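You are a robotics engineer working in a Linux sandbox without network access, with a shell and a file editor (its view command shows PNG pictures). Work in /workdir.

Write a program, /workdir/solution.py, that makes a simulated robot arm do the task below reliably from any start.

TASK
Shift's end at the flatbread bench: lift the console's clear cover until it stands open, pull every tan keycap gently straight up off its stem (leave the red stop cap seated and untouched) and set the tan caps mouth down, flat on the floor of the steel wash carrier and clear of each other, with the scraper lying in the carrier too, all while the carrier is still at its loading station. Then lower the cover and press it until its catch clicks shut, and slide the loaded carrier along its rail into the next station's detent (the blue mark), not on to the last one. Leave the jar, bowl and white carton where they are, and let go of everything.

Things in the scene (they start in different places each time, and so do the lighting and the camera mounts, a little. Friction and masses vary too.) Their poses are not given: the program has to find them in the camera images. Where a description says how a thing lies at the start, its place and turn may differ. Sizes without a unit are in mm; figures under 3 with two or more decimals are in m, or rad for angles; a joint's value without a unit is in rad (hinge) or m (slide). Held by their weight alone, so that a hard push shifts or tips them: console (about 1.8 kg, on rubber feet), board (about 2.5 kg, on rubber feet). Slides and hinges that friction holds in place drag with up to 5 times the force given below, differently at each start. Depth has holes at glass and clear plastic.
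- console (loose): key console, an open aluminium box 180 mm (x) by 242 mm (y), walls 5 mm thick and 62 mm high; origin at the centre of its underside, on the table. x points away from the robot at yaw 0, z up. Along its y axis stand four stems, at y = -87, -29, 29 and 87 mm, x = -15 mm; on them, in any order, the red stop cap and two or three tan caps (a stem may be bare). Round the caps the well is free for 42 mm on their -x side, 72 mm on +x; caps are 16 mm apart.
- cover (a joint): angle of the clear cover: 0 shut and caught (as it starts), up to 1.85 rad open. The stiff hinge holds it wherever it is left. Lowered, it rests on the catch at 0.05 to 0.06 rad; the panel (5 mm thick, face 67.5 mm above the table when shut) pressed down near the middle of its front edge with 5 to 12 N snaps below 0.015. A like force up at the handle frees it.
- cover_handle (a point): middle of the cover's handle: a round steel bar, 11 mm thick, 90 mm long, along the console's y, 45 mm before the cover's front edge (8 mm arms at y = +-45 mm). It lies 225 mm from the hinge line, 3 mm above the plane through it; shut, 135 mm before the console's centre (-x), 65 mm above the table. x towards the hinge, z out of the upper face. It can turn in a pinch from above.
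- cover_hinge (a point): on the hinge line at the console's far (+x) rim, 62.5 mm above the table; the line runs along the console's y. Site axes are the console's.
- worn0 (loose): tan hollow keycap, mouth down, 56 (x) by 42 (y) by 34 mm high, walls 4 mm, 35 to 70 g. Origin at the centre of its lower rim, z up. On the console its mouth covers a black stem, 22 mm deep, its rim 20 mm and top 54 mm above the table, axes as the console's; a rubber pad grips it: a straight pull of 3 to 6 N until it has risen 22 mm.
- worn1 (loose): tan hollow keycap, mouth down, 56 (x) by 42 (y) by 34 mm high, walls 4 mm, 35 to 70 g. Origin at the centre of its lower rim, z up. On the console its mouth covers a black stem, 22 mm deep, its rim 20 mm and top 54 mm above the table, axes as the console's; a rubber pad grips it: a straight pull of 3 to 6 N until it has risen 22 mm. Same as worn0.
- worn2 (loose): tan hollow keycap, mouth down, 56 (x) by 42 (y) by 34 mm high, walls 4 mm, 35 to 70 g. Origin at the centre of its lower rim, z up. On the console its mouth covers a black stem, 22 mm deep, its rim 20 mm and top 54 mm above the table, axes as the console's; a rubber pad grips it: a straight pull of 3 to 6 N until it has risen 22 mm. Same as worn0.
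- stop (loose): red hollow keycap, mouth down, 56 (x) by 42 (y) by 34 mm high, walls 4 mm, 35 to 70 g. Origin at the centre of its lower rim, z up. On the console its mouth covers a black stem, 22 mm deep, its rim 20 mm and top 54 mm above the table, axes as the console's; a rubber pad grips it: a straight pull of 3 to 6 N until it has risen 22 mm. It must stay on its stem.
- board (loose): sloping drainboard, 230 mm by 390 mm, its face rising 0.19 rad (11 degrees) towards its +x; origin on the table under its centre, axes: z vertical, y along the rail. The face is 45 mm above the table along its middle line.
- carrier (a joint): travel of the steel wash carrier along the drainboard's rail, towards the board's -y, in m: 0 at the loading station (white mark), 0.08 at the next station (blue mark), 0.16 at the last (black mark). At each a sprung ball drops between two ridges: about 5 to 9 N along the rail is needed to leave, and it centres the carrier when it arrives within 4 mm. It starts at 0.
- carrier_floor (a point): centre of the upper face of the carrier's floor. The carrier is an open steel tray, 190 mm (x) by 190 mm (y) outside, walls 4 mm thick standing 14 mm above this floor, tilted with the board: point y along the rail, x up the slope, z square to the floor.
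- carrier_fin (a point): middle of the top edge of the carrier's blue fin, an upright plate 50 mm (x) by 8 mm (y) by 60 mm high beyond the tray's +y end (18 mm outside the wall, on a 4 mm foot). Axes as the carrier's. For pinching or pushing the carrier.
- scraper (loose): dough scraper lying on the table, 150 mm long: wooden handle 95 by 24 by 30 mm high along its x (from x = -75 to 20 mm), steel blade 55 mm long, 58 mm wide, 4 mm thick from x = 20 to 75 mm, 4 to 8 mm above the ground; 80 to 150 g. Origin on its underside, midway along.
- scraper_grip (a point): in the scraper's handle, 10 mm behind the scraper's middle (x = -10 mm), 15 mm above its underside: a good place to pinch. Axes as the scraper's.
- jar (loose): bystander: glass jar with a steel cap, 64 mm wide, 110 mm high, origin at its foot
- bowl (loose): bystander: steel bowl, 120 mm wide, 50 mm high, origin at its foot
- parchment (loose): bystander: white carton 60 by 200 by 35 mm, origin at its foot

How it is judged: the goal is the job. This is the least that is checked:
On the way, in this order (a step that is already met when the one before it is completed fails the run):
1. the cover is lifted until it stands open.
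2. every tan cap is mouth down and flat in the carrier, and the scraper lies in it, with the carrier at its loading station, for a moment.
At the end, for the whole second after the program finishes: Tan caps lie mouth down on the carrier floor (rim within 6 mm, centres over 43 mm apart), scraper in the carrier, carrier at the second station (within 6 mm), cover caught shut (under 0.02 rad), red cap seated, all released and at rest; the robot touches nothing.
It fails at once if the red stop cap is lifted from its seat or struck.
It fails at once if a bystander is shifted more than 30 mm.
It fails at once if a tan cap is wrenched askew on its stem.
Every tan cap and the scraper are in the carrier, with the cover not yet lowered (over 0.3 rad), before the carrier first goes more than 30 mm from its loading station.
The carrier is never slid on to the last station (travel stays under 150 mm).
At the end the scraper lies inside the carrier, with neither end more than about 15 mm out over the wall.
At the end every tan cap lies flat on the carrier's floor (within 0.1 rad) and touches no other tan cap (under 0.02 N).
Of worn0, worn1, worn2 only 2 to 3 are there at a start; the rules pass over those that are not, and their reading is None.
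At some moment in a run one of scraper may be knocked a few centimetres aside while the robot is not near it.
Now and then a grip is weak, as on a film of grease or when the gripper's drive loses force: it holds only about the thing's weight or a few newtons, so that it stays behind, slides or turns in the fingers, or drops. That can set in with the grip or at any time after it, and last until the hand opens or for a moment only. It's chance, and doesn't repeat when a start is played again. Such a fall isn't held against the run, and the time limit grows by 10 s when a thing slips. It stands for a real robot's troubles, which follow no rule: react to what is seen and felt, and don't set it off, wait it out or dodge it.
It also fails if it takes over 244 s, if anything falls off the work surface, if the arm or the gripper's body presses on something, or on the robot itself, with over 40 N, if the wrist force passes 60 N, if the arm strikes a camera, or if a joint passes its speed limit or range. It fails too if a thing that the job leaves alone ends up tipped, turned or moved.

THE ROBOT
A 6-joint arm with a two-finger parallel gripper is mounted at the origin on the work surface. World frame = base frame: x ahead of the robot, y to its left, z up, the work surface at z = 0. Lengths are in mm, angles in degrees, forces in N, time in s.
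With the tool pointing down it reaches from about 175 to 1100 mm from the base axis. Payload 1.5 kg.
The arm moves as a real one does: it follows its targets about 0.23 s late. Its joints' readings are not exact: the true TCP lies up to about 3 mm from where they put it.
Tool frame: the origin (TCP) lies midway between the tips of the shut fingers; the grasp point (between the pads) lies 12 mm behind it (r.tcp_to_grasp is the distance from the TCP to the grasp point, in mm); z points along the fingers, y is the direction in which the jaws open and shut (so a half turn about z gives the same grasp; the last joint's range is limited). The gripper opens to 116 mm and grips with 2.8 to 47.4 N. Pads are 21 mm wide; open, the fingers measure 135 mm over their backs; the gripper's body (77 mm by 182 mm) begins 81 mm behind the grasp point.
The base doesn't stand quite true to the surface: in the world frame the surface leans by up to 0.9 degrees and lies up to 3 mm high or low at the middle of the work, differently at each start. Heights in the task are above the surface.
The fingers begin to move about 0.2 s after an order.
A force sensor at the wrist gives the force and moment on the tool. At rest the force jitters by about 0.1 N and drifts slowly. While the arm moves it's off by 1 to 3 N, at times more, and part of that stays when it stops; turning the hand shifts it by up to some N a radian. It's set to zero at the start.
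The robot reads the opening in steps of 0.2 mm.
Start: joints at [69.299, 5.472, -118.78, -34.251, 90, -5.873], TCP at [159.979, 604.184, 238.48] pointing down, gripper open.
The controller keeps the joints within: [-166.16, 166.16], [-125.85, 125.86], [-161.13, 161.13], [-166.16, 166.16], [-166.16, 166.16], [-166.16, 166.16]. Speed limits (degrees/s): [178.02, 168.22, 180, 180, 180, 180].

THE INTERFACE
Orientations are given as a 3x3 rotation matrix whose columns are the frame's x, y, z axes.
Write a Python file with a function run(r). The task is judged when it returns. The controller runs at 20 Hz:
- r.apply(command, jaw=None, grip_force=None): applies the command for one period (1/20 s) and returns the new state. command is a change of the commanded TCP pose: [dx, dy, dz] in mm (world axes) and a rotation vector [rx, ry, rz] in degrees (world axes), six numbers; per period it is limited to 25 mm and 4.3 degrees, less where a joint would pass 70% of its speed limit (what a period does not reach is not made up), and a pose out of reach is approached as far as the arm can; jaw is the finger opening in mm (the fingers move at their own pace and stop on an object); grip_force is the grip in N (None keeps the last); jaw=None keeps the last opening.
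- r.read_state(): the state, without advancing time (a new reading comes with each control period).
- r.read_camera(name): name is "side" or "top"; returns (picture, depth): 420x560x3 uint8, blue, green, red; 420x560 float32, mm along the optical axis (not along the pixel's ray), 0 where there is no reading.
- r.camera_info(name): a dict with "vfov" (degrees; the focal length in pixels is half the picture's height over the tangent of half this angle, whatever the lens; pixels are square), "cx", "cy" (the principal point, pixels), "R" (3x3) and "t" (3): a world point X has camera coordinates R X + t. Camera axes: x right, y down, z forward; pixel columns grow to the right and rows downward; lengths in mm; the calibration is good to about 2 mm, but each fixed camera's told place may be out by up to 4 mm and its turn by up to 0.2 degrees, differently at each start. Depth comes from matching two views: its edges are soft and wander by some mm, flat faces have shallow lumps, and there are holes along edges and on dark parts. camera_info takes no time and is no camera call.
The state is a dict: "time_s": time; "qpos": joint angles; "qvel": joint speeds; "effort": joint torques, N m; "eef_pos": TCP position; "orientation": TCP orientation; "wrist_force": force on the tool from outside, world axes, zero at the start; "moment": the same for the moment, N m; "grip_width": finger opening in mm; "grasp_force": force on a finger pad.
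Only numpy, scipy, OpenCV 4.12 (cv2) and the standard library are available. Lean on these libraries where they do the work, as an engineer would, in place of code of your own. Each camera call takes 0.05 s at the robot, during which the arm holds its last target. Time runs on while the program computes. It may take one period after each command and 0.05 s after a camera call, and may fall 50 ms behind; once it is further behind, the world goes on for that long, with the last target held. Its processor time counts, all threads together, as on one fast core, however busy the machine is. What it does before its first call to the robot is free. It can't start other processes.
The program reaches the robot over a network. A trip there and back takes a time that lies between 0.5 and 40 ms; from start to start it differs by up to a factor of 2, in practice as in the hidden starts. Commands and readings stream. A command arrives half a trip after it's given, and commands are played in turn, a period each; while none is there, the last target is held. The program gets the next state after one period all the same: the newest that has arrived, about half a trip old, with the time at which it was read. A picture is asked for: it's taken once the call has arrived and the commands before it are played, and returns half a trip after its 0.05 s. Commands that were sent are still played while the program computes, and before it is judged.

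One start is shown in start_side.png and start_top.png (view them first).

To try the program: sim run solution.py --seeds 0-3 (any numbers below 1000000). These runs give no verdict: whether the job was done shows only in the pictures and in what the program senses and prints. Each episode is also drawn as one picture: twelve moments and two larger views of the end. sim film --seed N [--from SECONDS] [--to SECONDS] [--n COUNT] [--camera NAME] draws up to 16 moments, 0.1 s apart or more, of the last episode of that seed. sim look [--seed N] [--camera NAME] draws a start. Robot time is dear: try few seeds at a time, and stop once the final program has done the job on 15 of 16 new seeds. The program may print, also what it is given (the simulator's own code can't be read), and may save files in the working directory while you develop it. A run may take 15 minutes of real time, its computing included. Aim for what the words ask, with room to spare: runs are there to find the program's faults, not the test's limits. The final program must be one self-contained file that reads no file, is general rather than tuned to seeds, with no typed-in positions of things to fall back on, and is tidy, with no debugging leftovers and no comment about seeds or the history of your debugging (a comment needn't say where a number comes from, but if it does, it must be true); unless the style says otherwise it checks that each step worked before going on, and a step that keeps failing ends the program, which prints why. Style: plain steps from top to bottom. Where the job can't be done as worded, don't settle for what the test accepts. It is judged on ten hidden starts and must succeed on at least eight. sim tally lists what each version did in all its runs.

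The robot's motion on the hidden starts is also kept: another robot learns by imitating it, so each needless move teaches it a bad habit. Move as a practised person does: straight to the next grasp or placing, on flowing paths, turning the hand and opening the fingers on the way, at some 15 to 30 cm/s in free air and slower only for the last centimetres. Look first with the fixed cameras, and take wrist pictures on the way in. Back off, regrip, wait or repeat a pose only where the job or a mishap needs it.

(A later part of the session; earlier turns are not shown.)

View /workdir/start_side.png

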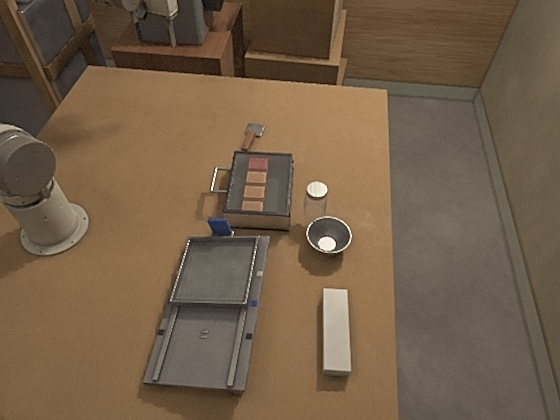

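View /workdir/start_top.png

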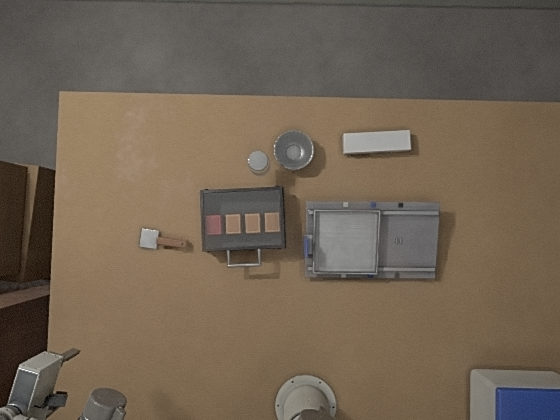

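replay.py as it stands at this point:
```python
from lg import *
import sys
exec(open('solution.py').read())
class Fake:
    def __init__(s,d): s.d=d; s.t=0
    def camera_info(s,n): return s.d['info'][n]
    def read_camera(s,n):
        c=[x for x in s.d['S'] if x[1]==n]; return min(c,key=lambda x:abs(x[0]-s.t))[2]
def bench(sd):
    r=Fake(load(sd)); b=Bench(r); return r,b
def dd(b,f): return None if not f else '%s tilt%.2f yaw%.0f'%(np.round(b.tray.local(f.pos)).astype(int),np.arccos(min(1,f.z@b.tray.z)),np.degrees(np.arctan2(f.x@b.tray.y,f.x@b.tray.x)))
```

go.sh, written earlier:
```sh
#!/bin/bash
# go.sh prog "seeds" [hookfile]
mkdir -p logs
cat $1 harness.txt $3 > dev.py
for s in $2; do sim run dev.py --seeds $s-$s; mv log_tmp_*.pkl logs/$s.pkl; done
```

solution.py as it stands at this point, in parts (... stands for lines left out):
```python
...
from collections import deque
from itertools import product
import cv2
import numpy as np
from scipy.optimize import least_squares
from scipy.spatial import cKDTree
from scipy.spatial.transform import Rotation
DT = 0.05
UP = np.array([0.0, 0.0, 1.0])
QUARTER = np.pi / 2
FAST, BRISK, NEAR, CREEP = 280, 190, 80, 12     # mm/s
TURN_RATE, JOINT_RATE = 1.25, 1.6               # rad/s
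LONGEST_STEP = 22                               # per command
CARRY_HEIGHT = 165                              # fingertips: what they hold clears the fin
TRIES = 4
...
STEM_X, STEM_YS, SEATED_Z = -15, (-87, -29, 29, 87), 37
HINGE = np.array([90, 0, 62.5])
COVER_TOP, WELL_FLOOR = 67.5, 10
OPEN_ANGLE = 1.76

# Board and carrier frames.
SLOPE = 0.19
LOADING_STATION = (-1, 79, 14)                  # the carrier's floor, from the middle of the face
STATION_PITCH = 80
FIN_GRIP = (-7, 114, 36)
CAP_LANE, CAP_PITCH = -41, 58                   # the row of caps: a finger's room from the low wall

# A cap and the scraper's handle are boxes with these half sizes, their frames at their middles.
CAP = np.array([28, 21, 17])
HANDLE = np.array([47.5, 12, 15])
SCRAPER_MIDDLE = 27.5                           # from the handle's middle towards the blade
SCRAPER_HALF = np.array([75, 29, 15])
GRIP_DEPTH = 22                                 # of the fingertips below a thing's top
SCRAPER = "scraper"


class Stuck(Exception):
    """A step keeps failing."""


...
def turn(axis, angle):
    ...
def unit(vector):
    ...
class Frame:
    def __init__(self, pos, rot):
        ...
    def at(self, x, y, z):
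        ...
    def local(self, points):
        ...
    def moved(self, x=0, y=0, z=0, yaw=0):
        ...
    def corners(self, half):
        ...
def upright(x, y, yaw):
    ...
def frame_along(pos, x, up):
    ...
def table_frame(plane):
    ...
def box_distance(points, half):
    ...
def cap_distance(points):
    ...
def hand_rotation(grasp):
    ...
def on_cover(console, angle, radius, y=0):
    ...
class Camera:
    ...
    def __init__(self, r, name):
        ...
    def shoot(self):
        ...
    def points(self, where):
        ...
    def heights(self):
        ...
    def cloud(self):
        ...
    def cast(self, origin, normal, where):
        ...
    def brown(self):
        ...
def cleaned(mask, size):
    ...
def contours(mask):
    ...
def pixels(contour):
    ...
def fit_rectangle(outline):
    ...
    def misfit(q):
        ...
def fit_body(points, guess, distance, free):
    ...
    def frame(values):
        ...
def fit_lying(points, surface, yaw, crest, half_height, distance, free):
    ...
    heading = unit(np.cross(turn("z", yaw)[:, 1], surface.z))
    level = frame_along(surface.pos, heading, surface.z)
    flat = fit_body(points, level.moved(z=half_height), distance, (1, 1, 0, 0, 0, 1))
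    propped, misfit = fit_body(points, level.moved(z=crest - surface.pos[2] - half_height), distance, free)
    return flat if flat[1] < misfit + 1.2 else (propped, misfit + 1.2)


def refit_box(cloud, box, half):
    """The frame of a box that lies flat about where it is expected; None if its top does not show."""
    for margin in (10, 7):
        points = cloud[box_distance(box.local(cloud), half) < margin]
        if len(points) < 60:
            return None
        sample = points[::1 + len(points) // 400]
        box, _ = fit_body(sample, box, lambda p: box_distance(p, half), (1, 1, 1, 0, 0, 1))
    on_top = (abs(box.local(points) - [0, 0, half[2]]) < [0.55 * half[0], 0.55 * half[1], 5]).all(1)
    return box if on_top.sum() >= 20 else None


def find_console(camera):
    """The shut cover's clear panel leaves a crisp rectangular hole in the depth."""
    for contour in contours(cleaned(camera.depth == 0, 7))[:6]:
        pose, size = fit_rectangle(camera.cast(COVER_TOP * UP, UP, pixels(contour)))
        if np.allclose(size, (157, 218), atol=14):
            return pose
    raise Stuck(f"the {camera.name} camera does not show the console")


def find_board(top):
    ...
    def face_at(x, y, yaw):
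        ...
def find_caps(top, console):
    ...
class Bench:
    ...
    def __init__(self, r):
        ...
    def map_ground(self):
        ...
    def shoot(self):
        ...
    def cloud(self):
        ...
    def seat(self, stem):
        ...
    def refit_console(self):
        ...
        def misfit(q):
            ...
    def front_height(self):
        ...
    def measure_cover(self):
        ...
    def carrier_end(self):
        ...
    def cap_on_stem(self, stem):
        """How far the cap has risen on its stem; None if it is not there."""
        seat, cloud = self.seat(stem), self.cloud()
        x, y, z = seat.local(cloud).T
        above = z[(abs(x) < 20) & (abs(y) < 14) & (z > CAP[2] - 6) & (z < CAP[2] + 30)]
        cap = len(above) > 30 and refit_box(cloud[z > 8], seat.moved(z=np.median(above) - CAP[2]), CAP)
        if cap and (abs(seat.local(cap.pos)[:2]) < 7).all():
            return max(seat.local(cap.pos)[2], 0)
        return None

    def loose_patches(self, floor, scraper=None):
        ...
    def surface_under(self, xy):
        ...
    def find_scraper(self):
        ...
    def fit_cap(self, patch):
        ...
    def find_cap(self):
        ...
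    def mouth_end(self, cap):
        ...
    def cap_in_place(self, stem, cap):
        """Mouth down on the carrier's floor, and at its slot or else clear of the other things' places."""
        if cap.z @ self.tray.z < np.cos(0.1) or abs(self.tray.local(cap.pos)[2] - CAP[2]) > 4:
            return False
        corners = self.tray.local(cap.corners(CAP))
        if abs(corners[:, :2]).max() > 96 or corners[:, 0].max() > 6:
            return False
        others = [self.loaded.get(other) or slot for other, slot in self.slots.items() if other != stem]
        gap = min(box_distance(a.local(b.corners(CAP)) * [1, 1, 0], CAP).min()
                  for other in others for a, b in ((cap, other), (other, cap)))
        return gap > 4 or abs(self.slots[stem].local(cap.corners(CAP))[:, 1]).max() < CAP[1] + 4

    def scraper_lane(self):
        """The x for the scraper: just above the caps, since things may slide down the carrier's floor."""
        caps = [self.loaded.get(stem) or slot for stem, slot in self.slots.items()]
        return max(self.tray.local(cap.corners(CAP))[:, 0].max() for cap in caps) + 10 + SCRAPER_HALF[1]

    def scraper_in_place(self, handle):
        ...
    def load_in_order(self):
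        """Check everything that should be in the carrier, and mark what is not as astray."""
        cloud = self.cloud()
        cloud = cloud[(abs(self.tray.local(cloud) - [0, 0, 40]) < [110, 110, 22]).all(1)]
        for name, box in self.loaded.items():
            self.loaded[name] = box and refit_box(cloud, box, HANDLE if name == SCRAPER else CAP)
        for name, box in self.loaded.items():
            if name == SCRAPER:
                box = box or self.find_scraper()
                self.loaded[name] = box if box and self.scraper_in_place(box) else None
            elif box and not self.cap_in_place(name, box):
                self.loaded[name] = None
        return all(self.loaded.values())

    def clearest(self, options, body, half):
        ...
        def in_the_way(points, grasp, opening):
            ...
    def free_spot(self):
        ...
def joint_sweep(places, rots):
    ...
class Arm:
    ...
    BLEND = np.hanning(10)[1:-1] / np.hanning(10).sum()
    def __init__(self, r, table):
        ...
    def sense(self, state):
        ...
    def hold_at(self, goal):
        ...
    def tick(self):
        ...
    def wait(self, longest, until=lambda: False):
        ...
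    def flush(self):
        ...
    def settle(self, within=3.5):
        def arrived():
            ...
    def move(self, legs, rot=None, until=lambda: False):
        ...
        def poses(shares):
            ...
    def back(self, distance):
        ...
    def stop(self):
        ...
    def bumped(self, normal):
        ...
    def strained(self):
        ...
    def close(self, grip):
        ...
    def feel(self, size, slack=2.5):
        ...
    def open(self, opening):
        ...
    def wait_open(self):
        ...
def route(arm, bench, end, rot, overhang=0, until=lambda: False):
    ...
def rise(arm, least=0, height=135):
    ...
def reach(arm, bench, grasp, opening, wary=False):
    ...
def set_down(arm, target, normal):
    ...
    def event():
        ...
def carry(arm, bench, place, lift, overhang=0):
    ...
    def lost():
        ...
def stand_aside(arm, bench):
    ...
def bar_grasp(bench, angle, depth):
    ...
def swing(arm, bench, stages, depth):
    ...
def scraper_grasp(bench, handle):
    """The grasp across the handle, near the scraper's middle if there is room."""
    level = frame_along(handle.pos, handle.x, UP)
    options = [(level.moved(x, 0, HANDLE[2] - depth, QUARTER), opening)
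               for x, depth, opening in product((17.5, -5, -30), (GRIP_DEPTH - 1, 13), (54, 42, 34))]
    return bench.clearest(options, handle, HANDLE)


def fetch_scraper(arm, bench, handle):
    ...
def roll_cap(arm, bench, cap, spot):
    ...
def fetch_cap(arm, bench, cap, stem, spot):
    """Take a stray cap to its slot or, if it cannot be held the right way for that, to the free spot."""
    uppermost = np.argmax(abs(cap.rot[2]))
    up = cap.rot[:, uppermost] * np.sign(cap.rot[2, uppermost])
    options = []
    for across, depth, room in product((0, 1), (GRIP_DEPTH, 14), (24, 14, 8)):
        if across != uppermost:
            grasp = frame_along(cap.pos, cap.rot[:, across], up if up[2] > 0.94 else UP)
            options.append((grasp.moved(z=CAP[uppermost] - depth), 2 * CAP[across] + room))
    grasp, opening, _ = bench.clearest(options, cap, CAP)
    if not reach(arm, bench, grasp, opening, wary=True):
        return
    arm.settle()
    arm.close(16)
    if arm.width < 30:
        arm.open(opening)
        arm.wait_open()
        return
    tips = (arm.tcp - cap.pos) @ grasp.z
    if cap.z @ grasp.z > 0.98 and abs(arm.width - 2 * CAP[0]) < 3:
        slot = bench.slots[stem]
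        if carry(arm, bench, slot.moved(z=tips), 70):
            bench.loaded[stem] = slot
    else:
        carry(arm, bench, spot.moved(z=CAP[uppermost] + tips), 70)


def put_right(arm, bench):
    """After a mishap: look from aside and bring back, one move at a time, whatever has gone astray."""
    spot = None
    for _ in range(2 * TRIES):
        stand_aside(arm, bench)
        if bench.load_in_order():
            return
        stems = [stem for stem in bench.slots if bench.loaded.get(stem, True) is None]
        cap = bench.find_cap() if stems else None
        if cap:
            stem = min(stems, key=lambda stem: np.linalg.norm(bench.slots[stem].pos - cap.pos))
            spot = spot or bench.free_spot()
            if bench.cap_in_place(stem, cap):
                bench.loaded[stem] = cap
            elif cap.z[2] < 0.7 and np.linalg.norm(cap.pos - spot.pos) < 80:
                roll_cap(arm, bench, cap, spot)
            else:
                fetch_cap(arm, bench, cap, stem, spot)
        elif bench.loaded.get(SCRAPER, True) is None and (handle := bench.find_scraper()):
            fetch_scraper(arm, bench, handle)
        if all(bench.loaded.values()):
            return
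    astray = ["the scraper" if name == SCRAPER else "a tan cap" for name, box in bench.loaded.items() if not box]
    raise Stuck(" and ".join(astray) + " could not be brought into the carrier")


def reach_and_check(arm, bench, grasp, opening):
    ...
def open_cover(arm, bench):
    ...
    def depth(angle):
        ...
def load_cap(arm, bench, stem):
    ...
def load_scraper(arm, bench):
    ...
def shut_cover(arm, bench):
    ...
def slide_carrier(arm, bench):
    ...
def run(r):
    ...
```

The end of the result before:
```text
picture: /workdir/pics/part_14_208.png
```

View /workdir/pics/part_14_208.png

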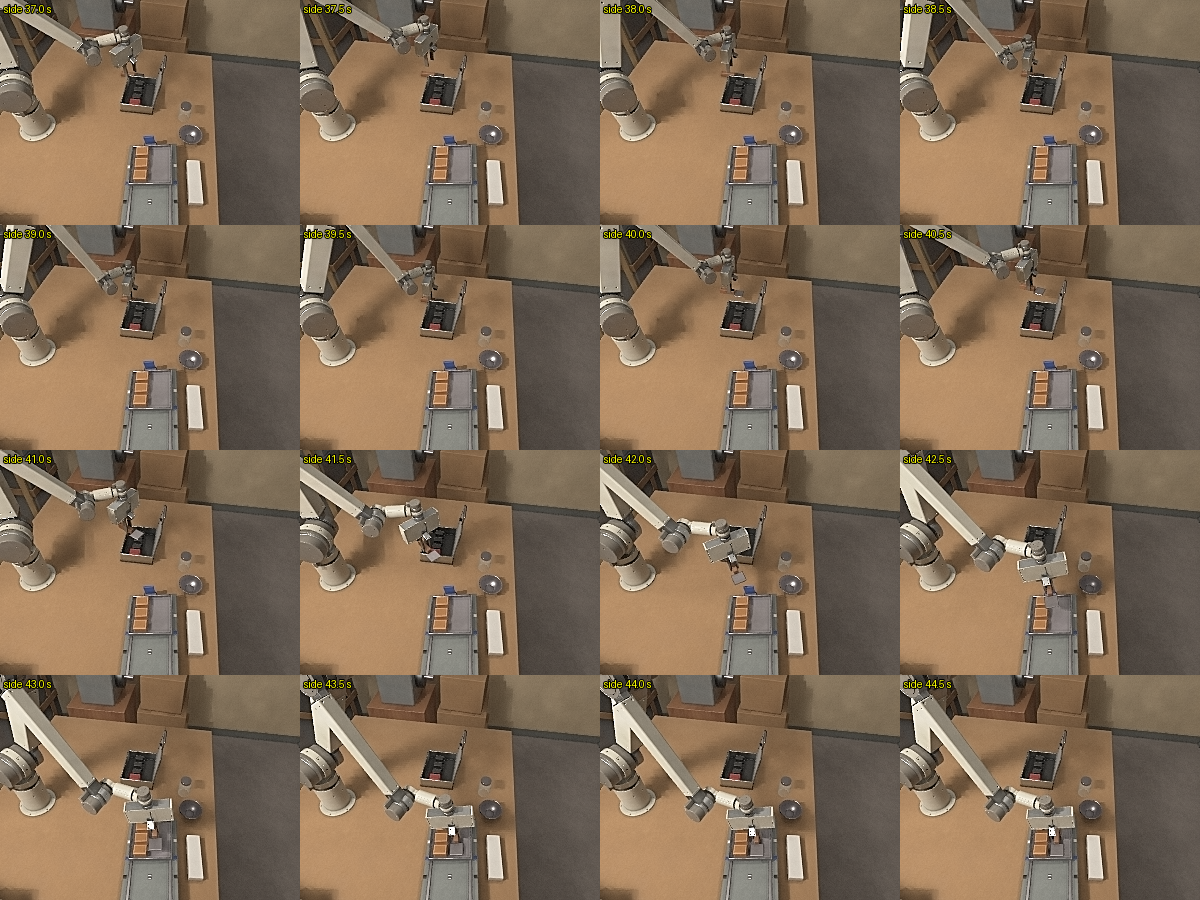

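```bash
cd /workdir && ./go.sh solution.py "208" spy2.txt | cut -c1-200; sim film --seed 208 --from 44.2 --to 47.3 --n 12 --camera top
```

View /workdir/pics/film_59_209.png

View /workdir/pics/film_59_210.png

View /workdir/pics/film_59_211.png

```text
seed 208: ran (52.42 s, 0.11 s of it while the program computed)
  peaks (forces smoothed over 0.04 s; joint_speed as a share of its limit): {'wrist_N': 14.54, 'joint_speed': 0.26}
  printed:
    0.0 find_scraper (array([-114.,  176.,   15.]), array([ 1., -0.,  0.]))
    8.2 measure_cover 1.755
    16.5 set_down (np.True_, np.float64(0.3))
    20.0 load_in_order ['[-40 -60  17] tilt0.00 yaw3']
    25.5 set_down (np.True_, np.float64(0.4))
    29.0 load_in_order ['[-40 -59  18] tilt0.00 yaw-0', '[-40  -2  19] tilt0.00 yaw1']
    34.5 set_down (np.True_, np.float64(0.7))
    34.5 find_scraper (array([-110.,  177.,   15.]), array([1.  , 0.01, 0.  ]))
    36.6 find_scraper (array([-110.,  177.,   15.]), array([ 1.  , -0.01,  0.  ]))
    38.3 load_in_order ['[-40 -59  18] tilt0.00 yaw1', '[-40  -2  20] tilt0.00 yaw0', '[-41  56  18] tilt0.00 yaw2']
    44.2 set_down (np.True_, np.float64(0.6))
    47.1 load_in_order ['[-61 -60  18] tilt0.00 yaw3', None, None, None]
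    47.1 load_in_order ['[-61 -60  18] tilt0.00 yaw3', None, None, None]
    The load is out of order: putting it right.
    49.5 load_in_order ['[-62 -60  18] tilt0.00 yaw6', None, None, None]
    49.5 load_in_order ['[-62 -60  18] tilt0.00 yaw6', None, None, None]
    49.7 load_in_order ['[-62 -60  18] tilt0.00 yaw3', None, None, None]
    49.7 load_in_order ['[-62 -60  18] tilt0.00 yaw3', None, None, None]
    49.9 load_in_order ['[-63 -60  18] tilt0.00 yaw5', None, None, None]
    49.9 load_in_order ['[-63 -60  18] tilt0.00 yaw5', None, None, None]
    50.1 load_in_order ['[-62 -60  18] tilt0.00 yaw4', None, None, None]
    50.1 load_in_order ['[-62 -60  18] tilt0.00 yaw4', None, None, None]
    50.3 load_in_order ['[-62 -60  18] tilt0.00 yaw3', None, None, None]
    50.3 load_in_order ['[-62 -60  18] tilt0.00 yaw3', None, None, None]
    50.5 load_in_order ['[-62 -60  17] tilt0.00 yaw5', None, None, None]
    50.5 load_in_order ['[-62 -60  17] tilt0.00 yaw5', None, None, None]
    50.7 load_in_order ['[-62 -60  17] tilt0.00 yaw6', None, None, None]
    50.7 load_in_order ['[-62 -60  17] tilt0.00 yaw6', None, None, None]
    51.0 load_in_order ['[-60 -60  17] tilt0.00 yaw5', None, None, None]
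    51.0 load_in_order ['[-60 -60  17] tilt0.00 yaw5', None, None, None]
    Stopped: a tan cap and a tan cap and the scraper could not be brought into the carrier.
seed 208 drawn, picture: /workdir/pics/film_60_208.png
1 run
picture: /workdir/pics/part_15_208.png
```

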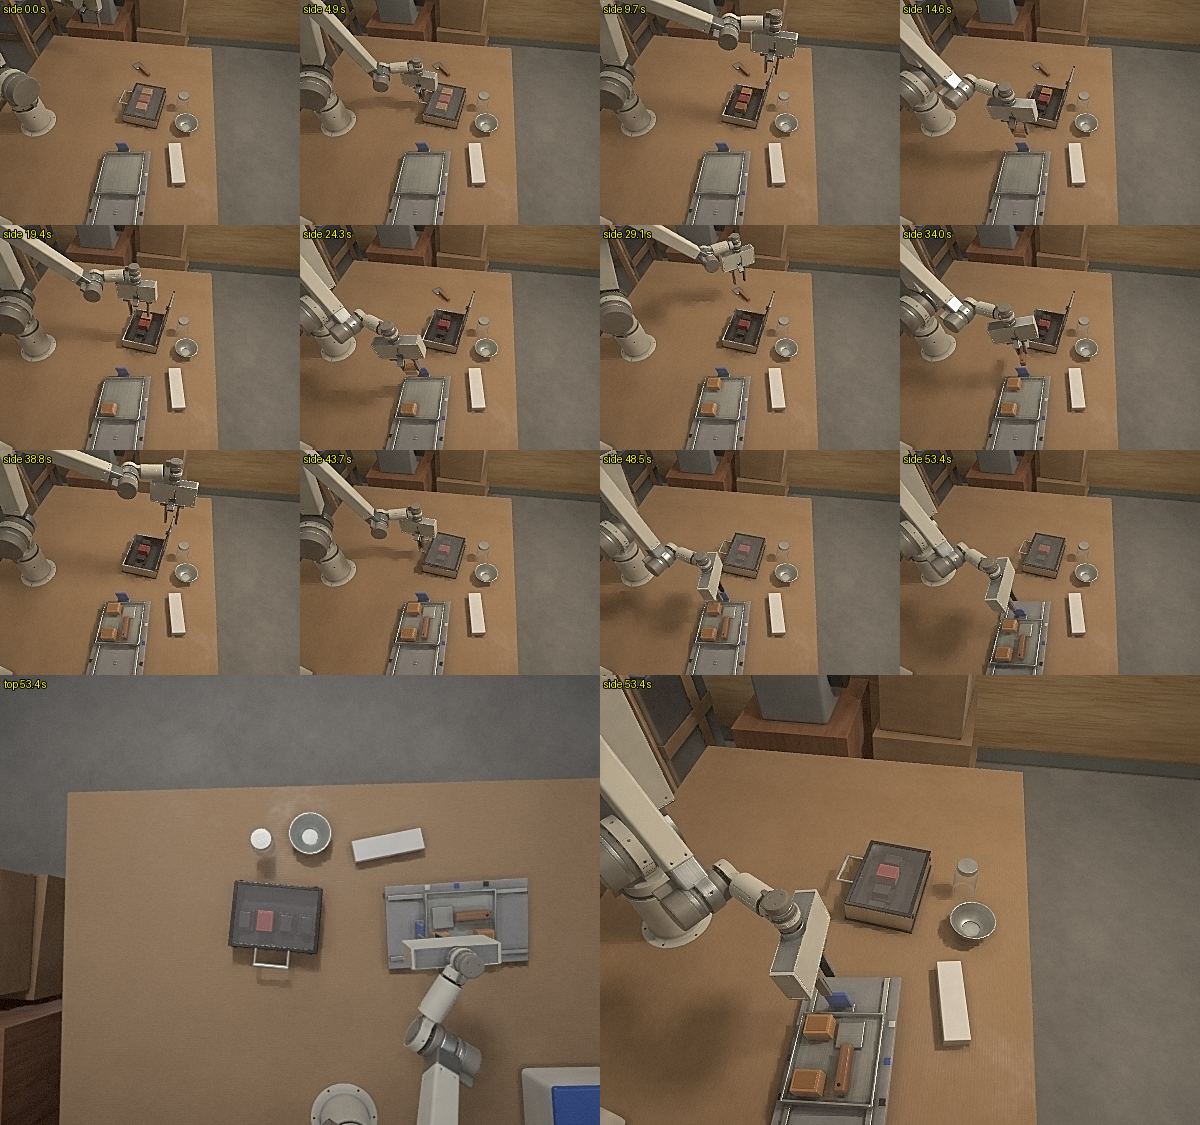

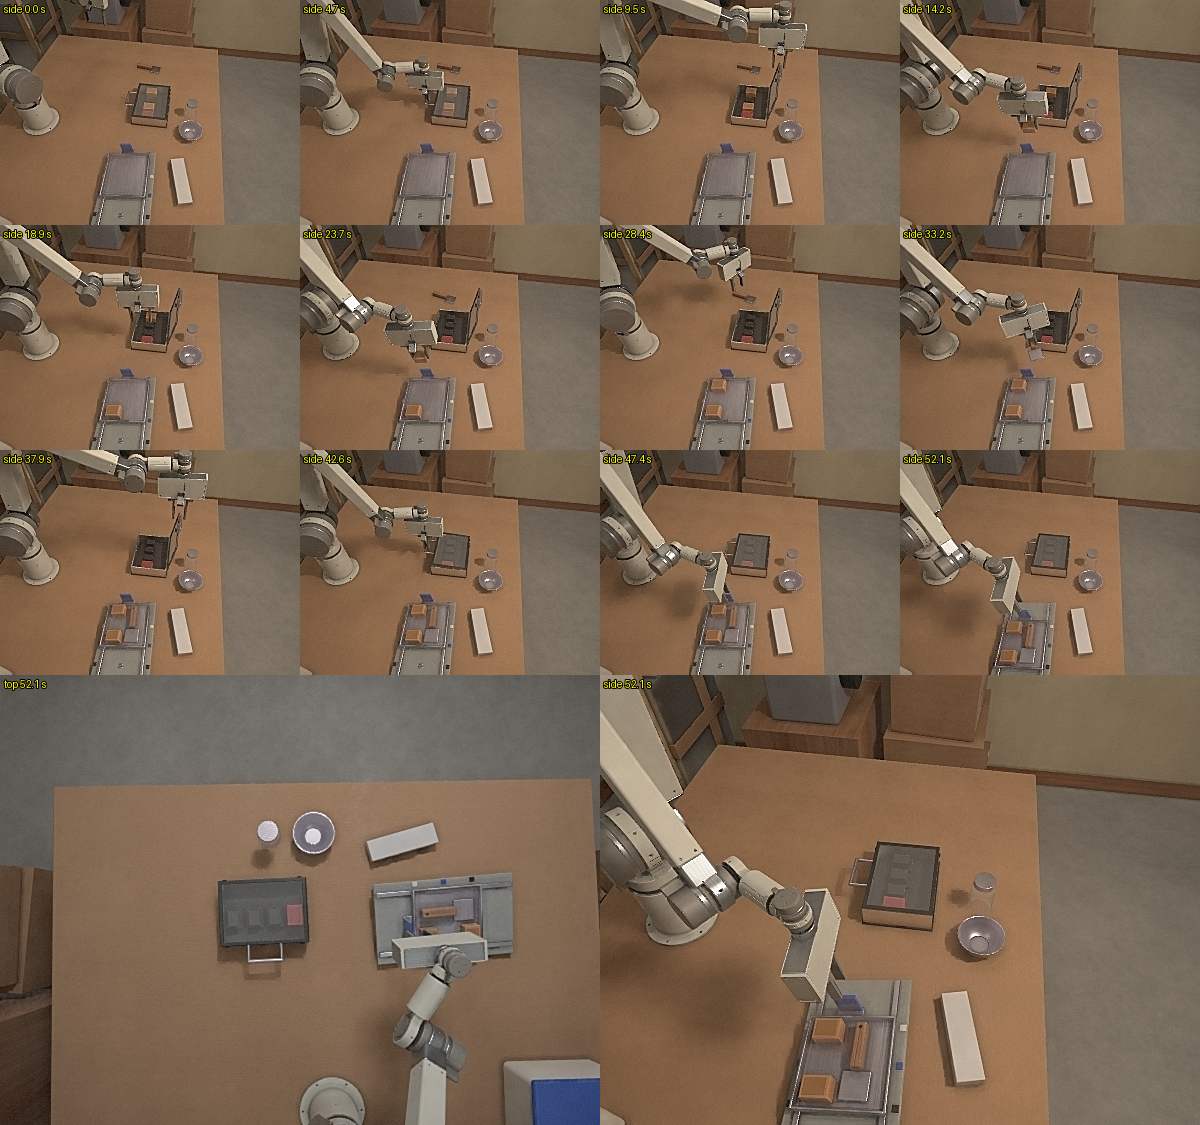

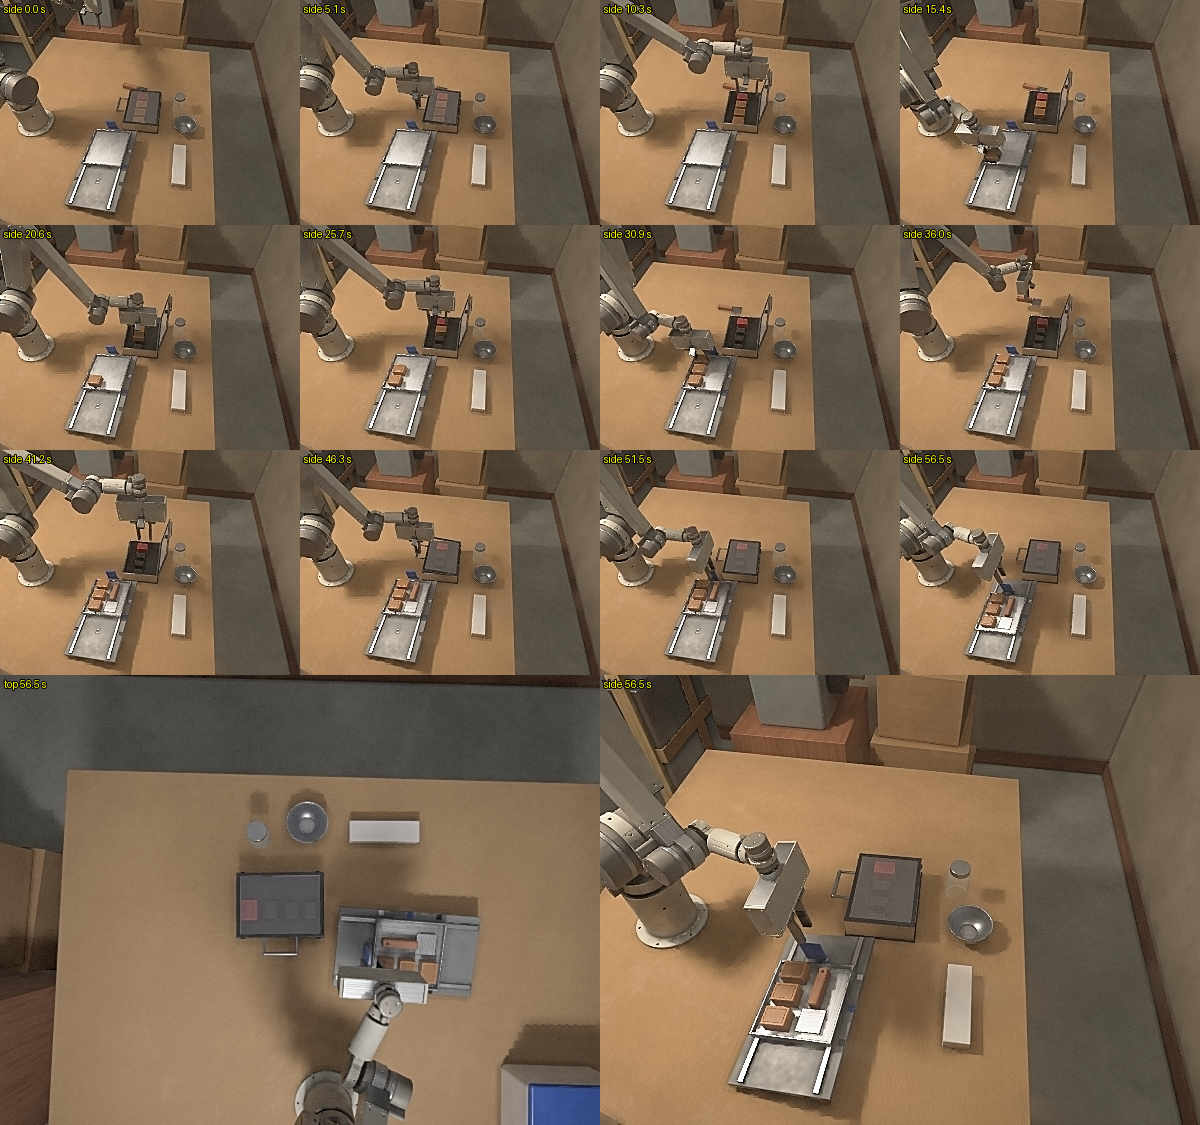

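View /workdir/pics/part_15_208.png

```bash
cd /workdir && cat > o8.py <<'E'
from replay import *
def traypic(b,boxes=()):
    out=[]
    for cam in b.cameras:
        seen=cam.depth>0; p=b.tray.local(cam.points(seen)); m=(abs(p[:,:2])<120).all(1)&(p[:,2]<70); p=p[m]; col=cam.bgr[seen][m]
        o=np.argsort(p[:,2]); p=p[o]; col=col[o]
        for mode in ((0,1) if cam is b.top else (0,)):
            im=np.zeros((480,480,3),np.uint8); c=cv2.applyColorMap(np.clip(p[:,2]*5+20,0,255).astype(np.uint8)[:,None],cv2.COLORMAP_TURBO)[:,0] if mode==0 else col
            for q,k in zip(p,c): cv2.circle(im,(int(240-2*q[1]),int(240-2*q[0])),3,tuple(map(int,k)),-1)
            for f,h in boxes:
                if f:
                    q=b.tray.local(f.corners(h))[[0,1,3,2]]; cv2.polylines(im,[np.c_[240-2*q[:,1],240-2*q[:,0]].astype(np.int32)],True,(255,255,255),1)
            out.append(im)
    return np.hstack(out)
if __name__=='__main__':
    rows=[]
    for sd,t in((208,47.1),(103,45)):
        r,b=bench(sd); r.t=t; b.shoot(); rows.append(traypic(b))
    cv2.imwrite('pics/z.png',np.vstack(rows))
E
python3 o8.py
```

View /workdir/pics/z.png

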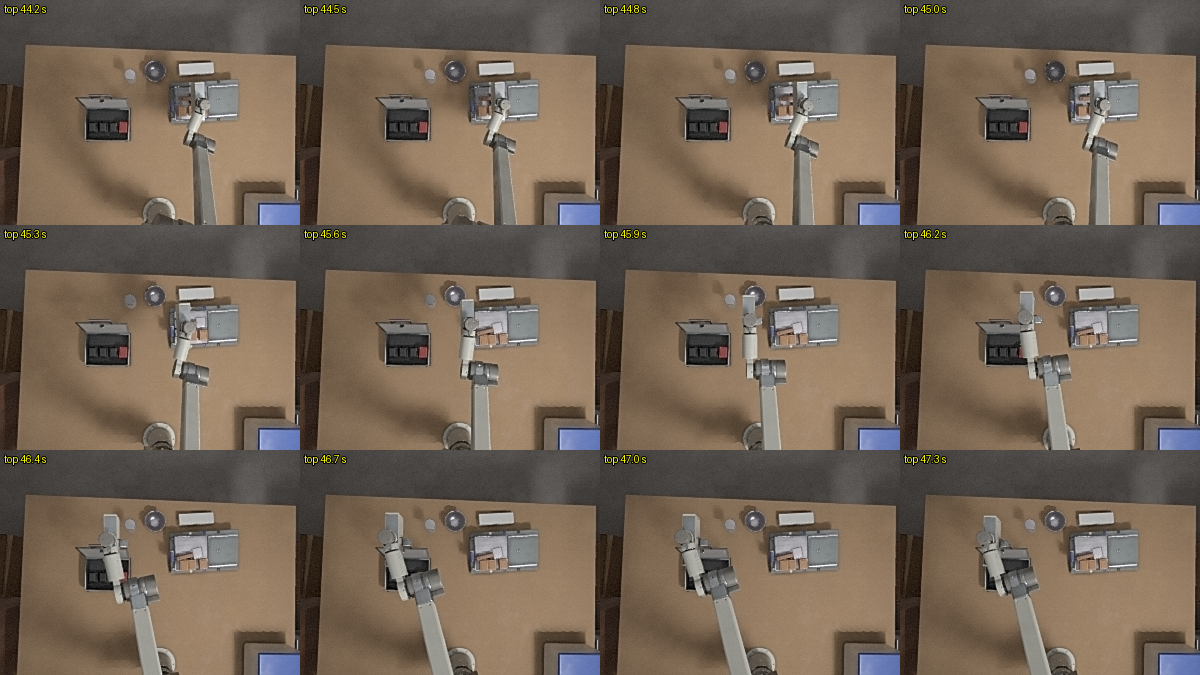

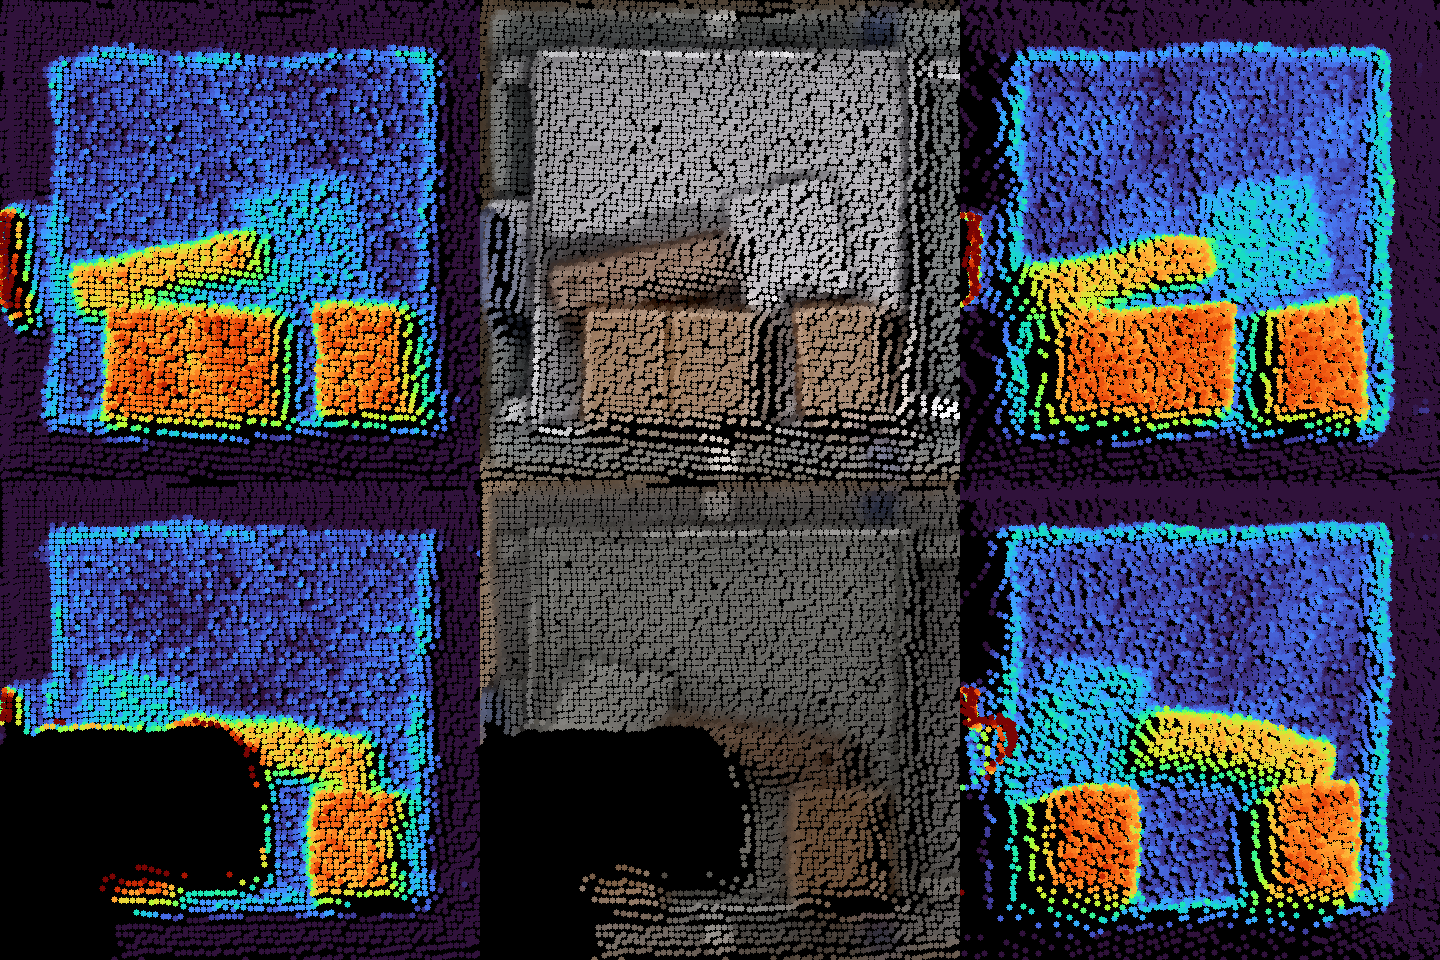

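```bash
cd /workdir && cp solution.py v_prev.py && python3 - <<'E'
s=open('solution.py').read()
def rep(a,b):
    global s
    assert s.count(a)==1,a
    s=s.replace(a,b)
rep("""CAP_LANE, CAP_PITCH = -41, 58                   # the row of caps: a finger's room from the low wall
""","""CAP_LANE, CAP_PITCH = -57, 58                   # the row of caps: at the low wall, since things may slide
""")
rep("""GRIP_DEPTH = 22                                 # of the fingertips below a thing's top
""","""CAP_GRIP = 17                                   # fingertips below a cap's top: just over the carrier's wall
""")
s=s.replace("(GRIP_DEPTH - 1, 13)","(21, 13)").replace("(GRIP_DEPTH, 14)","(CAP_GRIP, 12)").replace("GRIP_DEPTH","CAP_GRIP")
rep("corners[:, 0].max() > 6:","corners[:, 0].max() > -15:")
rep('''just above the caps, since things may slide down the carrier's floor.''','''just above the caps, so that it gathers no speed if it slides.''')
rep("for cap in caps) + 10 + SCRAPER_HALF[1]","for cap in caps) + 8 + SCRAPER_HALF[1]")
rep(s[s.index("def refit_box("):s.index("def find_console")],'''def refit_boxes(cloud, boxes, halves):
    """Follow boxes that lie flat near where they are expected, each point counting for the box
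    nearest to it. Returns their frames, with None for a box whose top does not show."""
    boxes = list(boxes)
    for margin in (25, 15, 10, 7):
        distances = np.array([box_distance(box.local(cloud), half) for box, half in zip(boxes, halves)])
        shares = [cloud[(own == distances.min(0)) & (own < margin)] for own in distances]
        for n, (points, half) in enumerate(zip(shares, halves)):
            if len(points) >= 60:
                boxes[n], _ = fit_body(points[::1 + len(points) // 300], boxes[n],
                                       lambda p: box_distance(p, half), (1, 1, 1, 0, 0, 1))
    on_top = [(abs(box.local(points) - [0, 0, half[2]]) < [0.55 * half[0], 0.55 * half[1], 5]).all(1).sum()
              for box, points, half in zip(boxes, shares, halves)]
    return [box if count >= 20 else None for box, count in zip(boxes, on_top)]


''')
rep("""        cap = len(above) > 30 and refit_box(cloud[z > 8], seat.moved(z=np.median(above) - CAP[2]), CAP)
""","""        near = cloud[(abs(x) < CAP[0] + 10) & (abs(y) < CAP[1] + 8) & (z > 8) & (z < CAP[2] + 35)]
        cap = len(above) > 30 and refit_boxes(near, [seat.moved(z=np.median(above) - CAP[2])], [CAP])[0]
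""")
rep(s[s.index("        cloud = cloud[(abs(self.tray.local(cloud) - [0, 0, 40])"):s.index("        return all(self.loaded.values())\n\n    def clearest")],'''        cloud = cloud[(abs(self.tray.local(cloud) - [0, 0, 34]) < [100, 97, 14]).all(1)]
        if names := [name for name, box in self.loaded.items() if box]:
            halves = [HANDLE if name == SCRAPER else CAP for name in names]
            self.loaded.update(zip(names, refit_boxes(cloud, map(self.loaded.get, names), halves)))
        strayed = {stem: abs(slot.local(cap.pos)[1])
                   for stem, slot in self.slots.items() if (cap := self.loaded.get(stem))}
        for stem in sorted(strayed, key=strayed.get, reverse=True):
            if not self.cap_in_place(stem, self.loaded[stem]):
                self.loaded[stem] = None
        if SCRAPER in self.loaded:
            handle = self.loaded[SCRAPER] or self.find_scraper()
            self.loaded[SCRAPER] = handle if handle and self.scraper_in_place(handle) else None
''')
rep('''    astray = ["the scraper" if name == SCRAPER else "a tan cap" for name, box in bench.loaded.items() if not box]
    raise Stuck(" and ".join(astray) + " could not be brought into the carrier")''','''    astray = {"the scraper" if name == SCRAPER else "a tan cap" for name, box in bench.loaded.items() if not box}
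    raise Stuck(" and ".join(sorted(astray)) + " could not be put right in the carrier")''')
open('solution.py','w').write(s)
E
awk 'length>120' solution.py
cat > o9.py <<'E'
from o8 import *
import time
rows=[]
def test(sd,t,caps,scr,show=False):
    r,b=bench(sd); r.t=t; b.shoot(); b.seated=[b.stop]; b.cover=1.75
    for st,c in zip(b.tan,caps): b.loaded[st]=b.tray.moved(*c,17)
    if scr: b.loaded[SCRAPER]=b.tray.moved(scr[0],scr[1],15,scr[2]*QUARTER)
    raw={}; f=b.cap_in_place
    def g(st,c): raw[st]=c; return f(st,c) or False
    b.cap_in_place=g
    t0=time.process_time(); ok=b.load_in_order(); t0=time.process_time()-t0
    print(sd,t,ok,'%.3f'%t0,[dd(b,raw.get(k,v)) and dd(b,raw.get(k,v)).replace(' tilt0.00','')+('' if v else ' X') for k,v in b.loaded.items()])
    if show: rows.append(traypic(b,[(raw.get(k,v),HANDLE if k==SCRAPER else CAP) for k,v in b.loaded.items()]))
    return b
c3=lambda x:[(x,-58),(x,0),(x,58)]; c2=lambda x:[(x,-58),(x,58)]
for t in (47.1,49.5,50.1): test(208,t,c3(-41),(26,27.5,-1),t==47.1); b=test(208,t,c3(-57),(8,27.5,-1),t==47.1)
c=b.find_cap(); print('stray',dd(b,c))
test(103,35.9,c2(-57),(8,-27.5,1)); test(103,35.9,c2(-41),(44,-27.5,1)); test(103,45,c2(-57),(8,-27.5,1),True)
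test(101,43.7,c3(-57),(26,-27.5,1)); test(101,52.7,c3(-57),(26,-27.5,1)); test(101,26.7,c3(-57),None); test(101,18.9,c3(-57),None); test(101,35.3,c3(-57),(8,27.5,-1))
test(200,45.2,c3(-57),(8,27.5,-1)); test(200,54.5,c3(-57),(8,27.5,-1)); test(200,27.5,c3(-57),None)
test(104,43.8,c3(-41),(30,27.5,-1)); test(104,52.7,c3(-41),(30,27.5,-1))
for sd,ts in ((11,(19,20,)),):
    r,b=bench(sd); print([round(x[0],1) for x in r.d['S'] if x[1]=='side'],b.tan)
    for t in [x[0] for x in r.d['S'] if x[1]=='side'][2:9]:
        r.t=t; b.shoot(); 
        if t==0: continue
        print(round(t,1),[b.cap_on_stem(s) and round(b.cap_on_stem(s),1) for s in b.tan])
cv2.imwrite('pics/z.png',np.vstack(rows))
E
python3 o9.py
```

View /workdir/pics/z.png

```text
208 47.1 False 0.044 ['[-62 -60  18] yaw5', '[-50   6  19] yaw-2', '[-49  51  18] yaw12 X', None]
208 47.1 False 0.050 ['[-61 -60  18] yaw4', '[-62   5  18] yaw-0', '[-59  50  18] yaw0 X', '[-12  42  15] yaw-87']
208 49.5 False 0.041 ['[-62 -60  18] yaw5', '[-51   6  18] yaw-3', '[-44  51  17] yaw13 X', None]
208 49.5 False 0.049 ['[-62 -60  18] yaw6', '[-63   5  18] yaw1', '[-58  49  19] yaw6 X', '[-18  40  14] yaw-81']
208 50.1 False 0.040 ['[-61 -60  18] yaw3', '[-51   5  19] yaw-4 X', '[-45  53  18] yaw11 X', None]
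208 50.1 False 0.047 ['[-61 -60  18] yaw3', '[-63   5  19] yaw-0', '[-58  52  18] yaw10 X', '[-12  43  15] yaw-88']
stray [-63  49  19] tilt0.00 yaw-4
103 35.9 True 0.043 ['[-62 -57  17] yaw0', '[-62  54  18] yaw1', '[-14 -18  14] yaw79']
103 35.9 False 0.033 ['[-46 -56  17] yaw4', '[-62  54  18] yaw1', None]
103 45 True 0.037 ['[-61 -57  17] yaw-1', '[-62  54  19] yaw-0', '[-14 -18  14] yaw81']
101 43.7 True 0.037 ['[-63 -61  18] yaw1', '[-64  -1  18] yaw1', '[-62  55  17] yaw-1', '[ 25 -31  14] yaw91']
101 52.7 True 0.041 ['[-62 -61  18] yaw-0', '[-63  -2  18] yaw1', '[-63  56  16] yaw-4', '[ 26 -30  15] yaw91']
101 26.7 False 0.022 ['[-63 -60  18] yaw-1', '[-46  -2  18] yaw1', None]
101 18.9 False 0.015 ['[-63 -61  18] yaw-1', None, None]
101 35.3 False 0.036 ['[-62 -61  18] yaw-1', '[-64  -1  18] yaw1', '[-45  55  18] yaw2', None]
200 45.2 True 0.041 ['[-65 -57  18] yaw-0', '[-66   0  17] yaw-2', '[-63  59  19] yaw-2', '[ 7 31 14] yaw-86']
200 54.5 True 0.040 ['[-65 -57  18] yaw0', '[-66   0  18] yaw0', '[-64  59  18] yaw3', '[ 6 33 14] yaw-89']
200 27.5 False 0.024 ['[-65 -56  18] yaw1', '[-65   0  18] yaw-0', None]
104 43.8 False 0.036 ['[-39 -58  18] yaw3 X', '[-43   3  18] yaw-4 X', '[-39  59  20] yaw-1 X', '[32 29 16] yaw-91']
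104 52.7 False 0.033 ['[-40 -58  18] yaw1 X', '[-43   2  19] yaw-1 X', '[-39  58  20] yaw2 X', '[32 28 15] yaw-91']
[0, 6.1, 13.1, 18.5, 23.8, 26.3, 26.5, 29.0, 31.4, 32.6, 40.0, 57.1, 64.1, 65.5, 68.9, 71.4] [-87, -29, 29]
13.1 [np.float64(0.8), np.float64(2.1), 0]
18.5 [np.float64(4.2), np.float64(0.7), np.float64(0.6)]
23.8 [None, np.float64(1.3), 0]
26.3 [None, 0, np.float64(0.4)]
26.5 [None, 0, np.float64(0.5)]
29.0 [None, np.float64(1.3), np.float64(0.6)]
31.4 [None, np.float64(0.9), np.float64(0.6)]
```

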